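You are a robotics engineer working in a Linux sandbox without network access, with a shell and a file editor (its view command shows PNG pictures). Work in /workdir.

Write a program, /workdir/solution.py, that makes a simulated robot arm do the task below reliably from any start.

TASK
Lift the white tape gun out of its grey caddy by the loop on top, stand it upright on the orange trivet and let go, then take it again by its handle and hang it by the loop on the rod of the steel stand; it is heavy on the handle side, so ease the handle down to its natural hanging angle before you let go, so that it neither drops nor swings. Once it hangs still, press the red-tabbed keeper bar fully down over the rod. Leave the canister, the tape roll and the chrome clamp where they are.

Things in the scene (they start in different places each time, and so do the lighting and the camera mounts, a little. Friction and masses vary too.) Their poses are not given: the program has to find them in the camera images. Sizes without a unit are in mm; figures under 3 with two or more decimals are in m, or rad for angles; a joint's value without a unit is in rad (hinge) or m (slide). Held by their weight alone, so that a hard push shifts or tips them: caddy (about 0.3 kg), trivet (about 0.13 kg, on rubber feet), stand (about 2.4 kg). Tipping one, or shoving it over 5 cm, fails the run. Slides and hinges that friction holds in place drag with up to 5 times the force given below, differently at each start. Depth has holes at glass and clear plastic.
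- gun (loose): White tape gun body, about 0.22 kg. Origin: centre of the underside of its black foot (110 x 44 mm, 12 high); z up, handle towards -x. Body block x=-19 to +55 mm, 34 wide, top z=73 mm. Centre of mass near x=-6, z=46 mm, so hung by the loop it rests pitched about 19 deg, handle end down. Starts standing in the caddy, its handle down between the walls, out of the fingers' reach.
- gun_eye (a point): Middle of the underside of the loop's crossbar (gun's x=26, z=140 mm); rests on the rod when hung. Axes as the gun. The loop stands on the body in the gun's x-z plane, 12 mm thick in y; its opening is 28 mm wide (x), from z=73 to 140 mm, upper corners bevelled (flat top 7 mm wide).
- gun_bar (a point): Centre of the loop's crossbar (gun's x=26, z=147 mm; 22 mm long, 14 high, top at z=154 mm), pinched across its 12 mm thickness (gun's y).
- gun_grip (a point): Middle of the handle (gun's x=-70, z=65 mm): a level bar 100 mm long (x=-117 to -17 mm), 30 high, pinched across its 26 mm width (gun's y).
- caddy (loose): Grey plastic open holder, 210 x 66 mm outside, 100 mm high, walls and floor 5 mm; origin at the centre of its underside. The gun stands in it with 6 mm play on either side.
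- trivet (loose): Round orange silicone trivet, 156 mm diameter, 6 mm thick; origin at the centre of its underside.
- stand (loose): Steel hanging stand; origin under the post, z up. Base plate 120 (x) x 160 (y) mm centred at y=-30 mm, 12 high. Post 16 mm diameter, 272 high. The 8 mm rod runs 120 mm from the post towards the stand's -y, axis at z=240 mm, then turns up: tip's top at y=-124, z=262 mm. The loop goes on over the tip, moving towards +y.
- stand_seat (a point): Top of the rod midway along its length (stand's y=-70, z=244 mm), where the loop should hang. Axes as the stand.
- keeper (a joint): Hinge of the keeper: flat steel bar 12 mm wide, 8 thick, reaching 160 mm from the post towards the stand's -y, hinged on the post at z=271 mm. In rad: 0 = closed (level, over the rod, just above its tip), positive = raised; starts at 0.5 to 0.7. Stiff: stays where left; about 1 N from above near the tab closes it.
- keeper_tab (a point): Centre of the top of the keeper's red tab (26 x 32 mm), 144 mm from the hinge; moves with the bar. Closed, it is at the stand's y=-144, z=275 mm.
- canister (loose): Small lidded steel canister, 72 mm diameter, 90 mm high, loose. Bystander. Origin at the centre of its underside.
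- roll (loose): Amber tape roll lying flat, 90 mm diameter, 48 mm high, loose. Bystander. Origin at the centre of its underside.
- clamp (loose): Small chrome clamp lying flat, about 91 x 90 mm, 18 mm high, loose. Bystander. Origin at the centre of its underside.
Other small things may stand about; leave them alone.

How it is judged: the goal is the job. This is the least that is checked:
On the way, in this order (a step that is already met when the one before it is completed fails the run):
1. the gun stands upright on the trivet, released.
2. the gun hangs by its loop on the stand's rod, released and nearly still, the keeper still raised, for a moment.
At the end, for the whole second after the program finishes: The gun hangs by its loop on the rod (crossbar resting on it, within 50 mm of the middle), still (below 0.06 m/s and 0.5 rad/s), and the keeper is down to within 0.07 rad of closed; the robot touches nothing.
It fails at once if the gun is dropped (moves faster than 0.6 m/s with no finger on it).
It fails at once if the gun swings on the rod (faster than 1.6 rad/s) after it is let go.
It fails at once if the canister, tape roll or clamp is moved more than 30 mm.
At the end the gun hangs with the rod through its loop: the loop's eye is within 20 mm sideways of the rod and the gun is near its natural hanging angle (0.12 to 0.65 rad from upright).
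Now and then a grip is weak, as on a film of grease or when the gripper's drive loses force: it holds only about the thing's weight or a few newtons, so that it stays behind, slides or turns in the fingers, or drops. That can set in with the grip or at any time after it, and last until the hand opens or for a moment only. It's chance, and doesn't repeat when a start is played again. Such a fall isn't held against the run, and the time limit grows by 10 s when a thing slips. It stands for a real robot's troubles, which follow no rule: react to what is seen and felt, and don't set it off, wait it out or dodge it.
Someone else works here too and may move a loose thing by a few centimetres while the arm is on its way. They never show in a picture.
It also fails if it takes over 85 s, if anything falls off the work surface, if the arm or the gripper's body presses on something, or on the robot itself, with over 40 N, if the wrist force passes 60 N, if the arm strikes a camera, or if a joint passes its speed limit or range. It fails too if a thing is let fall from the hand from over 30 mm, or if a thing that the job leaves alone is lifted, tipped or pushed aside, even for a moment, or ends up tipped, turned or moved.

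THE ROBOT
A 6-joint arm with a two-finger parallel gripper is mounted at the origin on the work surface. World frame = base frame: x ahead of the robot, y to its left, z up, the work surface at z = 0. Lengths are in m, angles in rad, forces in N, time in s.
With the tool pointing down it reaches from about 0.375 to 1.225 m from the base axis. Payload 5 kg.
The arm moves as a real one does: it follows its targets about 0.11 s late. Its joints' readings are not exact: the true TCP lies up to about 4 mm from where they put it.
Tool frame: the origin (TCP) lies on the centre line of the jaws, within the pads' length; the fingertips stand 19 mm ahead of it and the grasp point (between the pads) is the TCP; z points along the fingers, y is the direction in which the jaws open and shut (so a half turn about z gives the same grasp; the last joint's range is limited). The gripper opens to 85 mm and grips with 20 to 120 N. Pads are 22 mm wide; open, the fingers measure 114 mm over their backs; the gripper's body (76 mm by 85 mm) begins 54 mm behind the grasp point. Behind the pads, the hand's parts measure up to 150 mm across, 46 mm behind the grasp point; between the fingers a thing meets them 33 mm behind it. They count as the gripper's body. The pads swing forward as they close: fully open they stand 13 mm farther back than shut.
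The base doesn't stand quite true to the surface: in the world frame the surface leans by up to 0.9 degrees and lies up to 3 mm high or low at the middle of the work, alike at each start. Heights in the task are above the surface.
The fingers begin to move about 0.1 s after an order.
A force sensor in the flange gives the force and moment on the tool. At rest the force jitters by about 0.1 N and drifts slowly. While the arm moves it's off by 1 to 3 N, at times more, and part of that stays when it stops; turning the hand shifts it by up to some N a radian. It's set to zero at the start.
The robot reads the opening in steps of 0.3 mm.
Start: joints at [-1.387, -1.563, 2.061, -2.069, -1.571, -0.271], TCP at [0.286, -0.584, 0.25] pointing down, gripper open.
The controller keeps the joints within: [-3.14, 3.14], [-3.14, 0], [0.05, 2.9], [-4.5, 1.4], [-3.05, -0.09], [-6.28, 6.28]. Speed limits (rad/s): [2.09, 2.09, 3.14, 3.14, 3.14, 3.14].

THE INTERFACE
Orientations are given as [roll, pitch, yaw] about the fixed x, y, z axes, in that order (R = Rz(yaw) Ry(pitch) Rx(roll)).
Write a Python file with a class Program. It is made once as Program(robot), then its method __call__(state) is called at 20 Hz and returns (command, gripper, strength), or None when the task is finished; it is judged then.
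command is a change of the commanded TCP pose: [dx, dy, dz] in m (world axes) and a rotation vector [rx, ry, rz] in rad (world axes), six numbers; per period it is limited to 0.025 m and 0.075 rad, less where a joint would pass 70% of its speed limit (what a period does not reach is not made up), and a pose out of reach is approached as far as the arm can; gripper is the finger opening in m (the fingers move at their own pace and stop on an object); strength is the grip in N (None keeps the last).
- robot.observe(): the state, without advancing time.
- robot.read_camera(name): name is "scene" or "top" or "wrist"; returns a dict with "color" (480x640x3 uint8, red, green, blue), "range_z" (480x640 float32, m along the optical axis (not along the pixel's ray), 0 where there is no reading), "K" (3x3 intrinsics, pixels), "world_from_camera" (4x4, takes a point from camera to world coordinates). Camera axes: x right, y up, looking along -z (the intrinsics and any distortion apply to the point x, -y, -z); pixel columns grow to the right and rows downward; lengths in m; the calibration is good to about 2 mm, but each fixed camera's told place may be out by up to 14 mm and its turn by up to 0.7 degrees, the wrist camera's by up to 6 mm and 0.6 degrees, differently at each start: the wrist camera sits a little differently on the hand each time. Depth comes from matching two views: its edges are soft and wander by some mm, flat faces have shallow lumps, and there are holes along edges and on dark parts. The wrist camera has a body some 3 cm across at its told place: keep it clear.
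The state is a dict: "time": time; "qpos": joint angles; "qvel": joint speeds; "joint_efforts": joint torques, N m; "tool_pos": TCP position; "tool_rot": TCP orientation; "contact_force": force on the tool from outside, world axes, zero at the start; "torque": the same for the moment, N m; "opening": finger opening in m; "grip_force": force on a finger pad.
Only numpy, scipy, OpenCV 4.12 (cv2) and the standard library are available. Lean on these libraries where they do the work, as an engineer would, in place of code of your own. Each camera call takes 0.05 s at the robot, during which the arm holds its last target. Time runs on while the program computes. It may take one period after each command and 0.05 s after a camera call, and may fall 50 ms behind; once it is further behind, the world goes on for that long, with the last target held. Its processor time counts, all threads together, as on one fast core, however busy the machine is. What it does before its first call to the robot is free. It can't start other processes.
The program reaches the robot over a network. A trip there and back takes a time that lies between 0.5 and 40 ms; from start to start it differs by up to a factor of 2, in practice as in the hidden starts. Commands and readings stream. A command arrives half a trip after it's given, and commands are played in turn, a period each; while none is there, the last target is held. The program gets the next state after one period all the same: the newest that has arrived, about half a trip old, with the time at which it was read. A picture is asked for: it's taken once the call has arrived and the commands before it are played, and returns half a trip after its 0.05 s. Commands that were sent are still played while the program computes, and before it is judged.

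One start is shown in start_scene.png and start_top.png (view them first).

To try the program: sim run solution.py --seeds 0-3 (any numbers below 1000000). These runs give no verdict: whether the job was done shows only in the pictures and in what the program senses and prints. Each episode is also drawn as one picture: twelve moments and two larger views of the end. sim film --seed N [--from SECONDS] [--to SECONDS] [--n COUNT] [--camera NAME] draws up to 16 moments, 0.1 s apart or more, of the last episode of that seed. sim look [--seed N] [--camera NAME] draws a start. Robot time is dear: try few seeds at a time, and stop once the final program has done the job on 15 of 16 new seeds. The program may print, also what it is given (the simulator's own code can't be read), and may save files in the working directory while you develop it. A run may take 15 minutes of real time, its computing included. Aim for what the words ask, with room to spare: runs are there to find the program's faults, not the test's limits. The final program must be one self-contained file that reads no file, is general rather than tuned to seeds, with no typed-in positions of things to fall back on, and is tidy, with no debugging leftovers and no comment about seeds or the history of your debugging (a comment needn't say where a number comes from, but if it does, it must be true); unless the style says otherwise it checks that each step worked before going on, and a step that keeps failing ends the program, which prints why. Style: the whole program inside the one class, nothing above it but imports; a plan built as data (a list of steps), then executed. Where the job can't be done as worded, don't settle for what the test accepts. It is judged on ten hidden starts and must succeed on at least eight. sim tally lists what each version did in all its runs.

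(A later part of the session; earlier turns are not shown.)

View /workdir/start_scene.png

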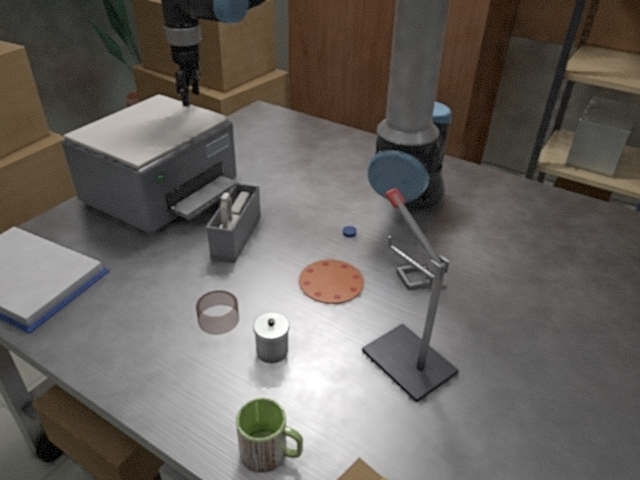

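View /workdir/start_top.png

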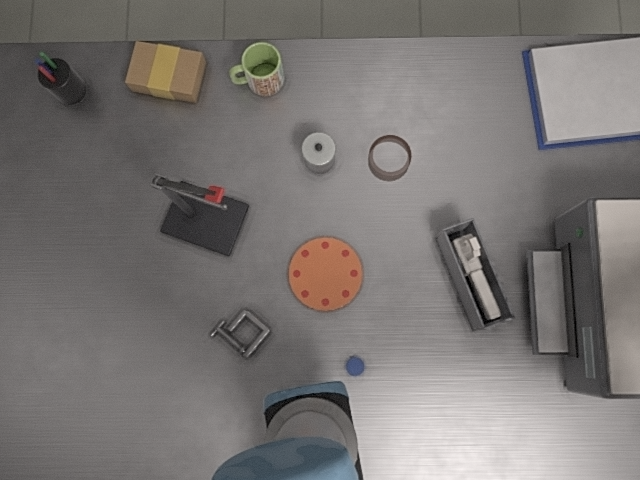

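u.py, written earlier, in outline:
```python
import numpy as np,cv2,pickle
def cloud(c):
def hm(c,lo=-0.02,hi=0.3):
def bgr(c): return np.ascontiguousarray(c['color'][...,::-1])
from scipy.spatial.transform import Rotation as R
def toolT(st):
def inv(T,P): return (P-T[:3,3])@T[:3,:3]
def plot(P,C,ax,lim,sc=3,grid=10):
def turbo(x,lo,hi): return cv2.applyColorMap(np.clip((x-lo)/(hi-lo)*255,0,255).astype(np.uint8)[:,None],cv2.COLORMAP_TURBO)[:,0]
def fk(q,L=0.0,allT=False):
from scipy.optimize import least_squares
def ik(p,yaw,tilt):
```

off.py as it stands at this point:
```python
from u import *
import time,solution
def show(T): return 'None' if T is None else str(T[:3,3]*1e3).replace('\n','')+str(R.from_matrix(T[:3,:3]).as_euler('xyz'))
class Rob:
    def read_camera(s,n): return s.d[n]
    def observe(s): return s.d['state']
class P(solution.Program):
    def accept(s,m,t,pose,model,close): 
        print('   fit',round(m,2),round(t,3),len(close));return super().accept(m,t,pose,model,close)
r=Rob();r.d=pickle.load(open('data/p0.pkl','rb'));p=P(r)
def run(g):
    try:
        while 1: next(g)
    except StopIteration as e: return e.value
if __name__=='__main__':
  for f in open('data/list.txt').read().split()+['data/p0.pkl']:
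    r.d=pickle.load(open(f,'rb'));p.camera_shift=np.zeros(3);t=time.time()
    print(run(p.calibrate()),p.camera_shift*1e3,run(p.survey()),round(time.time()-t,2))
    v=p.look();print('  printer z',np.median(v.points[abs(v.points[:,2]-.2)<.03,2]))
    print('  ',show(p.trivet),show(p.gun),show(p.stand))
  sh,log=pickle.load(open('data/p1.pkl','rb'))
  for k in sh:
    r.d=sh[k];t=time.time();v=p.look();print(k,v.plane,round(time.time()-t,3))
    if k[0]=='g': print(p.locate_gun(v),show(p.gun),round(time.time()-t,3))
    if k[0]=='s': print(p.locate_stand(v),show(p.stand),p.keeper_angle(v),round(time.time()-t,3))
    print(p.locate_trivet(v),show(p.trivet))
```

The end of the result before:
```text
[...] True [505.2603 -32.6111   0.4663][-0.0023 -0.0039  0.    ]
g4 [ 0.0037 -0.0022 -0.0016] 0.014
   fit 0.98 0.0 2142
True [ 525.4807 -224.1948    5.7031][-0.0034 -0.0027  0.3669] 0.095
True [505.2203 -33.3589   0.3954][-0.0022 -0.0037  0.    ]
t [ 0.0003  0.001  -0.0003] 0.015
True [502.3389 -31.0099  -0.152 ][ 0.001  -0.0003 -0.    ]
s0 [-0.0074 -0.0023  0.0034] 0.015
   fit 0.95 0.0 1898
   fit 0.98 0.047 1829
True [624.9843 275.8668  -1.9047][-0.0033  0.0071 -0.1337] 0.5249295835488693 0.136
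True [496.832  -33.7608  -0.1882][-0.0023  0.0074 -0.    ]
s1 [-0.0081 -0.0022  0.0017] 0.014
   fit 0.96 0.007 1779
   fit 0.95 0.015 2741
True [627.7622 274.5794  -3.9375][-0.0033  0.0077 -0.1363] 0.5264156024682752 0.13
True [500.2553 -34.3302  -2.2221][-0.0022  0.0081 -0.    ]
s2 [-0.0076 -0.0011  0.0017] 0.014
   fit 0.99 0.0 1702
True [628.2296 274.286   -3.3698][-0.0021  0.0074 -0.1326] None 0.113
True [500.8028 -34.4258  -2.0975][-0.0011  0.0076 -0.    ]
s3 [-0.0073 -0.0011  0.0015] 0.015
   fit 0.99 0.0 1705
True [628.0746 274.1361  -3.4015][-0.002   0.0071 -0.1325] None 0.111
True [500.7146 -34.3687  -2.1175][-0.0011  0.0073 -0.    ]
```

```bash
cd /workdir; cat > devtail.py <<'E'

import pickle
np.set_printoptions(precision=3,suppress=True,linewidth=160)
Base=Program
class Program(Base):
    FAULT=None
    def __init__(s,robot):
        s.log=[];s.pics=[];s.notes=[]
        class Rob:
            def observe(_): return robot.observe()
            def read_camera(_,n):
                d=robot.read_camera(n);s.pics.append(dict(name=n,pic=d,state=robot.observe(),gun=getattr(s,'gun',None),held=getattr(s,'held',None),stand=getattr(s,'stand',None)));return d
        super().__init__(Rob())
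    def __call__(s,st):
        try: r=super().__call__(st)
        except Exception:
            import traceback;print(traceback.format_exc());r=None
        s.log.append(dict(st,cp=s.target[:3,3].copy(),go=s.opening,gs=s.strength))
        if r is None:
            f='/workdir/data/run_%d.pkl'%int(abs([p for p in s.pics if p['name']=='top'][0]['pic']['world_from_camera'][0,3])*1e6)
            pickle.dump((s.log,s.pics,s.notes,s.camera_shift),open(f,'wb'));print(f,'max q3',round(max(l['qpos'][2] for l in s.log),2))
            open(f[:-3]+'txt','w').write('\n'.join(s.notes))
        return r
    def accept(s,m,t,pose,model,close):
        n=[k for k in ('gun','stand','keeper','pad') if getattr(s,k+'_model') is model][0]
        e=Rotation.from_matrix(pose[:3,:3]).as_euler('xyz');h=np.linalg.inv(s.tool())@pose
        x=f"{s.state['time']:5.2f} #{len(s.pics)-1} {n} m{m:.2f} t{t:.2f} n{len(close)} {np.round(pose[:3,3]*1e3,1)} {e}"
        if n=='gun':
            x+=f" hand {np.round(np.linalg.inv(h)[:3,3]*1e3,1)} p{np.arctan2(h[0,2],-h[2,2]):.3f} op{s.state['opening']*1e3:.1f} f{s.state['grip_force']:.0f}"
            if s.stand is not None:
                g=np.linalg.inv(s.stand)@pose;x+=f" eye {np.round(s.apply(g,s.EYE)*1e3,1)} {Rotation.from_matrix(g[:3,:3]).as_euler('xyz')}"
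        s.notes.append(x);return super().accept(m,t,pose,model,close)
E
cat > go.sh <<'E'
cat solution.py devtail.py $2 > dev.py; sim run dev.py --seeds $1
E
sh go.sh 1; cat data/run_303317.txt
```

```text
seed 1: ran (16.33 s, 0.31 s of it while the program computed)
  peaks (forces smoothed over 0.04 s; joint_speed as a share of its limit): {'wrist_N': 17.29, 'joint_speed': 0.61}
  printed:
      0.1 s  calibrate: done
      0.3 s  survey: done
      5.4 s  take by loop: done
      7.2 s  lift out: done
     13.3 s  stand on trivet: done
     14.7 s  take by handle: the gun has been moved
     14.8 s  take by handle: the gun is not seen
     14.9 s  take by handle: the gun is not seen
    Giving up: 'take by handle' keeps failing (the gun is not seen).
    /workdir/data/run_303317.pkl max q3 2.53
seed 1 drawn, picture: /workdir/pics/film_19_1.png
1 run
 0.12 #0 pad m0.95 t0.00 n2093 [ 287.3 -579.5  251.9] [ 3.142 -0.    -1.116]
 2.39 #2 gun m0.89 t0.06 n2033 [ 519.  -226.6    5.9] [-0.003 -0.003  0.366] hand [  1.6  19.2 217.6] p0.003 op84.9 f0 eye [ -16.4 -511.5  147.6] [-0.006 -0.003  0.481]
 3.24 #3 gun m0.93 t0.01 n1556 [ 525.2 -222.8    5.8] [-0.003 -0.003  0.387] hand [ 19.   -1.8 197. ] p0.000 op84.9 f0 eye [ -11.  -506.6  147.6] [-0.006 -0.003  0.502]
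 4.17 #4 gun m0.96 t0.01 n1806 [ 525.2 -222.9    5.6] [-0.003 -0.003  0.39 ] hand [ 26.   -0.  147.2] p0.000 op84.9 f0 eye [ -11.  -506.6  147.4] [-0.006 -0.003  0.505]
 5.39 #5 gun m0.96 t0.00 n1737 [ 525.6 -222.8    5.7] [-0.003 -0.006  0.39 ] hand [ 26.1   0.  146.9] p0.002 op10.3 f97 eye [ -10.9 -506.7  147.6] [-0.006 -0.006  0.505]
 6.07 #6 gun m0.95 t0.00 n1733 [ 525.7 -222.5   25.3] [-0.003 -0.008  0.39 ] hand [ 26.   0. 147.] p0.005 op10.3 f97 eye [ -11.1 -506.4  167.2] [-0.006 -0.008  0.505]
 7.25 #7 gun m0.96 t0.00 n1585 [ 537.8 -217.5  135.8] [-0.003 -0.101  0.39 ] hand [ 27.    0.  149.7] p0.098 op10.1 f102 eye [ -11.3 -506.2  279.4] [-0.006 -0.101  0.506]
 8.68 #8 gun m0.96 t0.00 n1568 [493.1 -18.1 139.7] [ 0.003 -0.     0.463] hand [ 27.1   0.  149.7] p0.098 op10.1 f102 eye [ -66.7 -305.4  280.8] [0.    0.    0.579]
 9.72 #9 gun m0.96 t0.00 n1586 [503.2 -33.6  35.7] [-0.003 -0.001  0.433] hand [ 27.2   0.  149.6] p0.099 op10.1 f102 eye [ -54.9 -319.9  176.8] [-0.006 -0.001  0.548]
13.34 #10 gun m0.98 t0.01 n1823 [503.3 -34.7   5.8] [-0.004 -0.001  0.456] hand [ 28.1  -0.7 210. ] p0.098 op84.9 f0 eye [ -55.  -320.4  146.9] [-0.007  0.     0.571]
13.42 #11 gun m0.98 t0.00 n1835 [503.4 -34.4   5.8] [-0.004 -0.     0.455] hand [ 27.9  -0.8 210. ] p0.099 op84.9 f0 eye [ -54.9 -320.2  146.9] [-0.007  0.     0.57 ]
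14.69 #12 gun m0.90 t0.16 n1949 [502.6 -27.7   5.5] [-0.004 -0.     0.52 ] hand [-72.5  -1.8 115.2] p0.000 op84.9 f0 eye [ -57.4 -312.2  146.6] [-0.007  0.001  0.636]
14.77 #13 gun m0.72 t0.49 n2074 [470.8 -77.1  -1.1] [ 0.004  0.    -2.155] hand [  6.6 -31.7 122. ] p0.002 op84.9 f0 eye [-116.1 -403.8  140.2] [ 0.006 -0.002 -2.04 ]
14.90 #14 gun m0.62 t0.72 n2511 [457.  -93.7   5.6] [ 0.004  0.    -2.119] hand [-15.8 -28.8 115.3] p0.002 op84.9 f0 eye [-127.1 -422.3  146.9] [ 0.006 -0.002 -2.004]
```

```bash
cd /workdir; cat > tr.py <<'E'
from u import *
import sys,glob
f=sys.argv[1];log,pics,notes,_=pickle.load(open(f'data/run_{f}.pkl','rb'))
if sys.argv[2]=='t':
  for l in log:
    if float(sys.argv[3])<=l['time']<=float(sys.argv[4]): print('%.2f'%l['time'],np.round(l['tool_pos']*1e3,1),'cz %.1f'%(l['cp'][2]*1e3),np.round(l['contact_force'],1),np.round(l['torque'],3),'%.1f %.0f'%(l['opening']*1e3,l['grip_force']))
else:
  ks=[int(a) for a in sys.argv[3:]]
  cv2.imwrite('m.png',np.vstack([np.hstack([bgr(pics[k]['pic']) for k in ks]),np.hstack([hm(pics[k]['pic'],hi=.3) for k in ks])]))
E
python3 tr.py 303317 t 6 7.3; python3 tr.py 303317 t 10.3 12.6; python3 tr.py 303317 p 7 11 12
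```

View /workdir/m.png

```text
6.12 [ 548.4 -212.6  172.5] cz 174.6 [-10.4   2.2  -3.2] [ 0.049 -0.01  -0.058] 10.3 97
6.17 [ 548.4 -212.6  172.6] cz 178.2 [-10.5   1.7  -3.5] [ 0.044 -0.016 -0.052] 10.3 97
6.22 [ 548.4 -212.5  172.9] cz 184.2 [-10.5   2.4  -3.4] [ 0.043 -0.02  -0.053] 10.3 97
6.27 [ 548.3 -212.5  174.1] cz 192.2 [-10.7   1.8  -3.8] [-0.122  0.002 -0.045] 10.3 98
6.32 [ 548.2 -212.5  176.9] cz 201.5 [-10.9   1.9  -5.3] [ 0.037  0.065 -0.052] 10.3 97
6.37 [ 548.2 -212.4  181.6] cz 211.0 [-11.2   2.   -5.1] [ 0.007  0.161 -0.048] 11.4 31
6.42 [ 548.3 -212.4  188.2] cz 220.6 [-9.9  2.9 -3.4] [ 0.102  0.031 -0.055] 10.1 102
6.47 [ 548.3 -212.5  196.4] cz 230.2 [-9.4  2.3 -4.9] [ 0.167 -0.272 -0.044] 10.1 102
6.52 [ 548.4 -212.6  205.4] cz 239.8 [-10.4   1.3  -3.5] [ 0.045 -0.02  -0.051] 10.1 102
6.57 [ 548.5 -212.6  214.8] cz 249.4 [-10.8   2.7  -3.2] [ 0.026  0.02  -0.051] 10.1 102
6.62 [ 548.5 -212.7  224.3] cz 259.0 [-10.5   2.5  -4.1] [ 0.034  0.015 -0.053] 10.1 102
6.67 [ 548.6 -212.7  233.9] cz 268.2 [-11.    1.   -2.3] [ 0.04   0.007 -0.049] 10.1 102
6.72 [ 548.6 -212.7  243.5] cz 276.2 [-11.5  -0.2  -2.5] [ 0.036  0.001 -0.045] 10.1 102
6.77 [ 548.6 -212.7  253. ] cz 282.2 [-10.4   1.4  -2.6] [ 0.043  0.013 -0.049] 10.1 102
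6.82 [ 548.6 -212.7  262.2] cz 285.8 [-10.3   2.4  -4.9] [ 0.043  0.009 -0.054] 10.1 102
6.87 [ 548.7 -212.8  270.6] cz 287.4 [-9.2  2.7 -2.5] [ 0.041  0.013 -0.053] 10.1 102
6.92 [ 548.7 -212.8  277.5] cz 287.7 [-11.5   2.6  -2.5] [ 0.033  0.003 -0.05 ] 10.1 102
6.97 [ 548.7 -212.8  282.4] cz 287.7 [-10.8   2.4  -0.9] [ 0.034  0.006 -0.053] 10.1 102
7.02 [ 548.7 -212.8  285.3] cz 287.7 [-10.    1.7  -2. ] [ 0.028  0.016 -0.045] 10.1 102
7.07 [ 548.7 -212.7  286.7] cz 287.7 [-9.9  1.6 -2.9] [ 0.041  0.013 -0.046] 10.1 102
7.12 [ 548.6 -212.7  287.2] cz 287.7 [-10.8   2.2  -2.8] [ 0.04   0.017 -0.046] 10.1 102
7.17 [ 548.5 -212.7  287.4] cz 287.7 [-10.3   1.7  -3.3] [ 0.041  0.012 -0.045] 10.1 102
7.30 [ 548.5 -212.6  287.5] cz 287.7 [-10.4   1.6  -3.6] [ 0.037  0.006 -0.042] 10.1 102
10.32 [527.9 -22.  162.3] cz 160.2 [-8.9  1.4 -2.2] [ 0.165 -0.264 -0.064] 10.1 102
10.37 [528.  -22.1 161. ] cz 160.2 [-9.5  1.8 -2.1] [ 0.174 -0.271 -0.052] 10.1 102
10.42 [528.  -22.1 160.3] cz 160.2 [-9.4  2.2 -2.1] [ 0.159 -0.264 -0.057] 10.1 102
10.47 [528.  -22.1 160.1] cz 160.2 [-9.4  1.9 -1.8] [ 0.166 -0.266 -0.057] 10.1 102
10.52 [528.1 -22.1 160. ] cz 160.2 [-9.3  1.8 -1.3] [ 0.164 -0.261 -0.064] 10.1 102
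10.57 [528.1 -22.1 160. ] cz 160.2 [-9.4  2.1 -1.8] [ 0.163 -0.252 -0.056] 10.1 102
10.62 [528.1 -22.1 160. ] cz 160.2 [-9.1  2.4 -1.5] [ 0.159 -0.267 -0.053] 10.1 102
10.67 [528.1 -22.1 160. ] cz 159.8 [-9.4  2.3 -1.3] [ 0.166 -0.252 -0.065] 10.1 102
10.72 [528.1 -22.1 160. ] cz 159.4 [-9.7  2.1 -1.6] [ 0.162 -0.257 -0.053] 10.1 102
10.77 [528.1 -22.1 159.9] cz 159.0 [-9.3  1.9 -1.5] [ 0.163 -0.255 -0.056] 10.1 102
10.82 [528.1 -22.1 159.7] cz 158.6 [-9.5  2.4 -1.6] [ 0.161 -0.268 -0.059] 10.1 102
10.87 [528.1 -22.1 159.4] cz 158.2 [-9.8  2.2 -1.7] [ 0.163 -0.253 -0.06 ] 10.1 102
10.92 [528.1 -22.1 159. ] cz 157.8 [-9.2  2.2 -1.7] [ 0.163 -0.26  -0.05 ] 10.1 102
10.97 [528.1 -22.1 158.6] cz 157.4 [-9.4  2.2 -1.3] [ 0.164 -0.254 -0.061] 10.1 102
11.02 [528.1 -22.1 158.2] cz 157.0 [-9.4  2.1 -1.5] [ 0.159 -0.265 -0.06 ] 10.1 102
11.07 [528.1 -22.1 157.8] cz 156.6 [-9.6  2.2 -1.5] [ 0.164 -0.257 -0.055] 10.1 102
11.12 [528.1 -22.1 157.4] cz 156.2 [-9.3  2.  -1.6] [ 0.165 -0.259 -0.057] 10.1 102
11.17 [528.1 -22.1 157. ] cz 155.8 [-9.   1.6 -1.7] [ 0.158 -0.255 -0.056] 10.1 102
11.22 [528.1 -22.1 156.6] cz 155.4 [-9.3  2.2 -1.2] [ 0.165 -0.269 -0.056] 10.1 102
11.27 [528.1 -22.1 156.2] cz 155.0 [-9.4  1.9 -2. ] [ 0.167 -0.267 -0.055] 10.1 102
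11.32 [528.1 -22.1 155.8] cz 154.6 [-9.4  2.3 -1.4] [ 0.162 -0.259 -0.059] 10.1 102
11.37 [528.2 -22.2 155.5] cz 154.2 [-10.6   1.2   6.4] [-0.107  0.338 -0.049] 10.1 103
11.42 [528.4 -22.3 155.4] cz 155.8 [-12.8   1.9  12.6] [ 0.027  1.156 -0.094] 10.1 104
11.47 [528.7 -22.4 155.4] cz 155.8 [-14.4   2.5  19.8] [ 0.174  1.986 -0.14 ] 10.1 105
11.52 [528.8 -22.4 155.5] cz 155.8 [-13.2   2.1  12.1] [ 0.202  1.387 -0.12 ] 10.1 104
11.57 [528.5 -22.3 155.5] cz 155.8 [-9.4  1.6 -1. ] [ 0.108 -0.342 -0.062] 10.1 102
11.62 [528.3 -22.2 155.6] cz 155.8 [-9.8  2.  -1.7] [ 0.175 -0.283 -0.057] 10.1 102
11.67 [528.2 -22.1 155.6] cz 155.8 [-9.4  1.5 -2.1] [ 0.163 -0.271 -0.056] 10.1 102
11.72 [528.2 -22.1 155.6] cz 155.8 [-9.3  1.5 -1.8] [ 0.168 -0.274 -0.054] 10.1 102
11.77 [528.1 -22.1 155.6] cz 155.8 [-9.2  1.7 -1.8] [ 0.162 -0.286 -0.058] 10.1 102
11.82 [528.1 -22.1 155.6] cz 155.8 [-9.4  1.6 -2. ] [ 0.158 -0.274 -0.054] 10.1 102
11.87 [528.1 -22.1 155.6] cz 155.8 [-9.3  1.9 -2. ] [ 0.165 -0.283 -0.056] 10.1 102
11.92 [528.1 -22.1 155.6] cz 155.8 [-10.2   2.1   0.3] [ 0.115 -0.077 -0.058] 12.5 0
11.97 [528.2 -22.2 155.7] cz 155.8 [-9.2  1.5  0.9] [ 0.084 -0.119 -0.057] 19.6 0
12.02 [528.3 -22.2 155.7] cz 155.8 [-9.3  1.7  1. ] [ 0.096 -0.124 -0.053] 26.9 0
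12.07 [528.3 -22.2 155.8] cz 155.8 [-9.3  1.3  0.8] [ 0.093 -0.11  -0.052] 34.5 0
12.12 [528.3 -22.2 155.8] cz 155.8 [-9.5  1.7  1. ] [ 0.095 -0.118 -0.05 ] 41.9 0
12.17 [528.3 -22.2 155.8] cz 155.8 [-9.6  1.6  0.8] [ 0.095 -0.116 -0.051] 49.5 0
12.22 [528.3 -22.2 155.8] cz 155.8 [-9.2  1.8  0.8] [ 0.085 -0.114 -0.06 ] 56.8 0
12.27 [528.3 -22.2 155.8] cz 155.8 [-9.3  1.7  0.5] [ 0.095 -0.117 -0.053] 64.2 0
12.32 [528.3 -22.2 155.8] cz 155.8 [-9.5  1.8  0.8] [ 0.095 -0.118 -0.053] 71.0 0
12.37 [528.3 -22.2 155.8] cz 155.8 [-9.5  1.9  0.6] [ 0.095 -0.118 -0.051] 77.8 0
12.42 [528.3 -22.2 155.8] cz 155.8 [-9.3  1.4  1.1] [ 0.099 -0.118 -0.053] 84.0 0
12.47 [528.3 -22.2 155.8] cz 155.8 [-9.3  1.7  0.9] [ 0.097 -0.113 -0.046] 84.9 0
12.52 [528.3 -22.2 155.8] cz 155.8 [-9.5  1.9  0.9] [ 0.085 -0.116 -0.055] 84.9 0
12.57 [528.3 -22.2 155.8] cz 155.8 [-9.3  1.7  0.8] [ 0.094 -0.123 -0.049] 84.9 0
```

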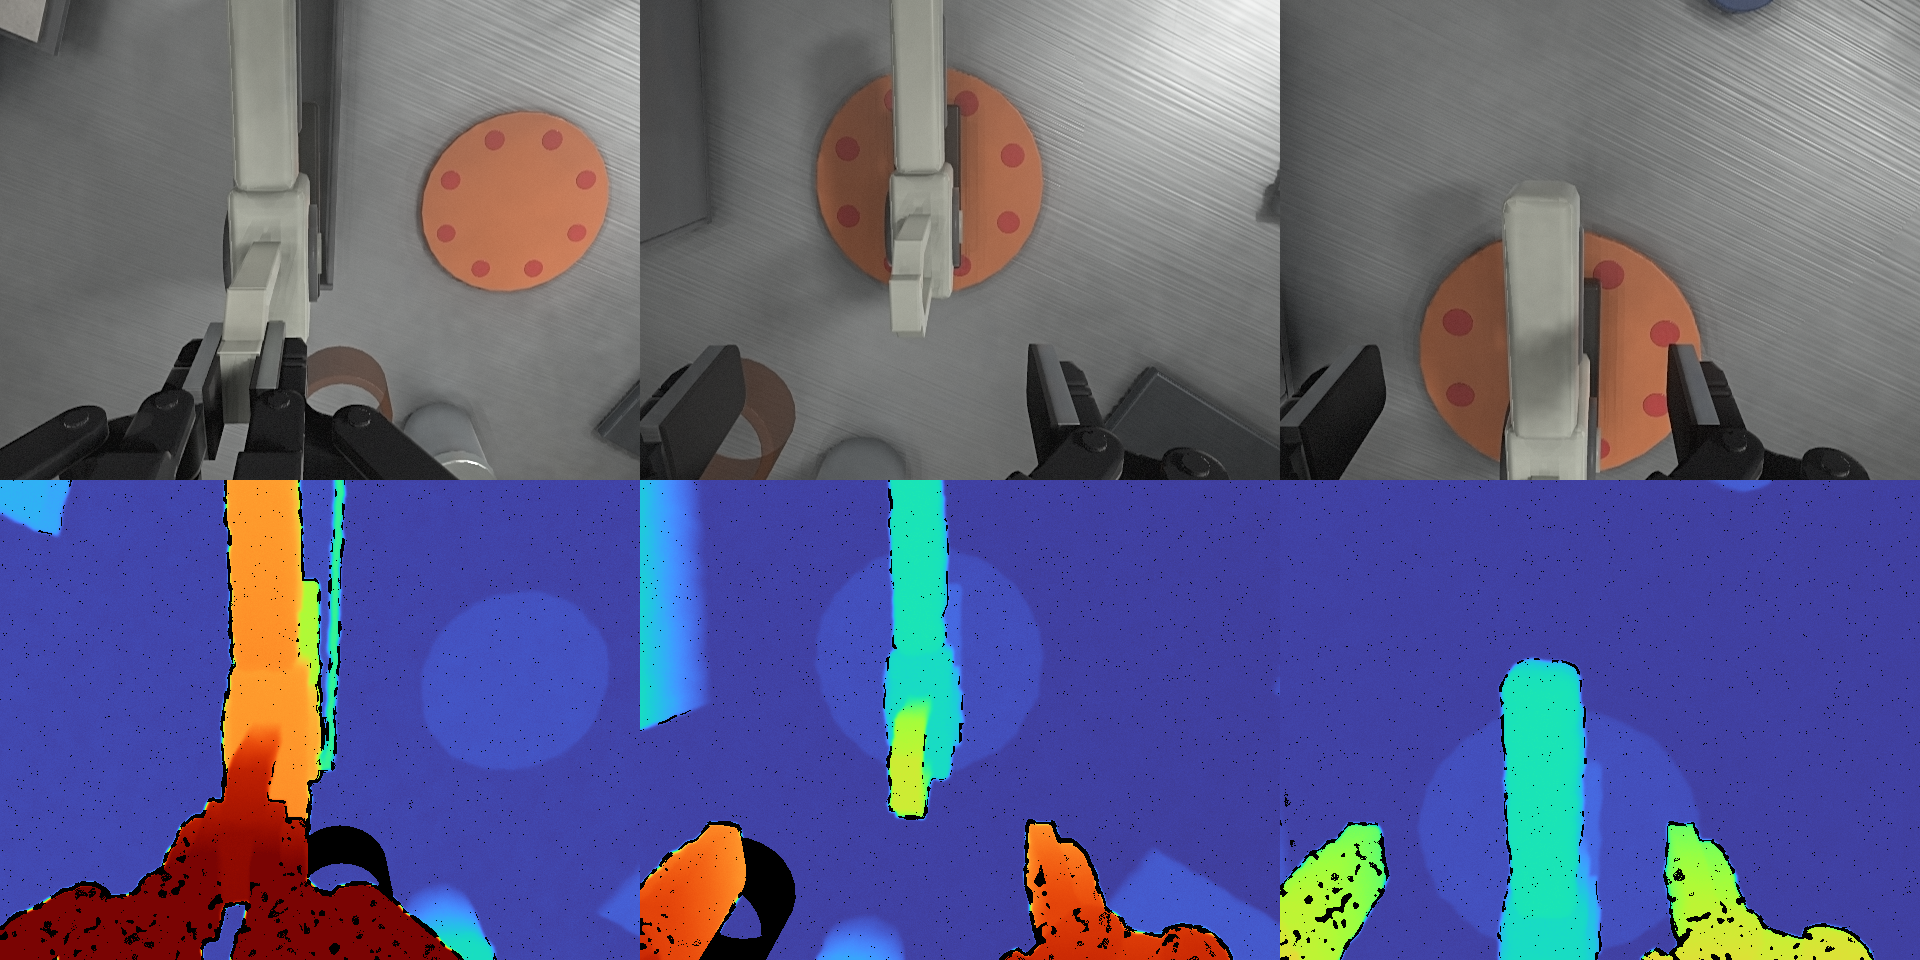

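```bash
cd /workdir; cat > cl.py <<'E'
from off import *
import sys
log,pics,notes,p.camera_shift=pickle.load(open(f'data/run_{sys.argv[1]}.pkl','rb'))
rows=[]
for k in map(int,sys.argv[2:]):
    q=pics[k];r.d={'wrist':q['pic'],'state':q['state']};v=p.look()
    G=q['gun'] if q['held'] is None else p.tool()@q['held']
    Q=inv(G,v.points);Q=Q[(abs(Q[:,1])<.04)&(Q[:,2]<.165)&(Q[:,2]>.002)&(abs(Q[:,0])<.13)]
    d=p.distances(p.gun_model,np.eye(4),Q);C=turbo(d,-.004,.004)
    rows.append(np.hstack([plot(Q,C,(0,1),((-130,70),(-80,85)),4),plot(Q,C,(0,2),((-130,70),(-5,160)),4),plot(Q,C,(1,2),((-40,40),(-5,160)),4)]))
cv2.imwrite('m.png',np.vstack(rows))
E
python3 cl.py 303317 11 12 9
```

View /workdir/m.png

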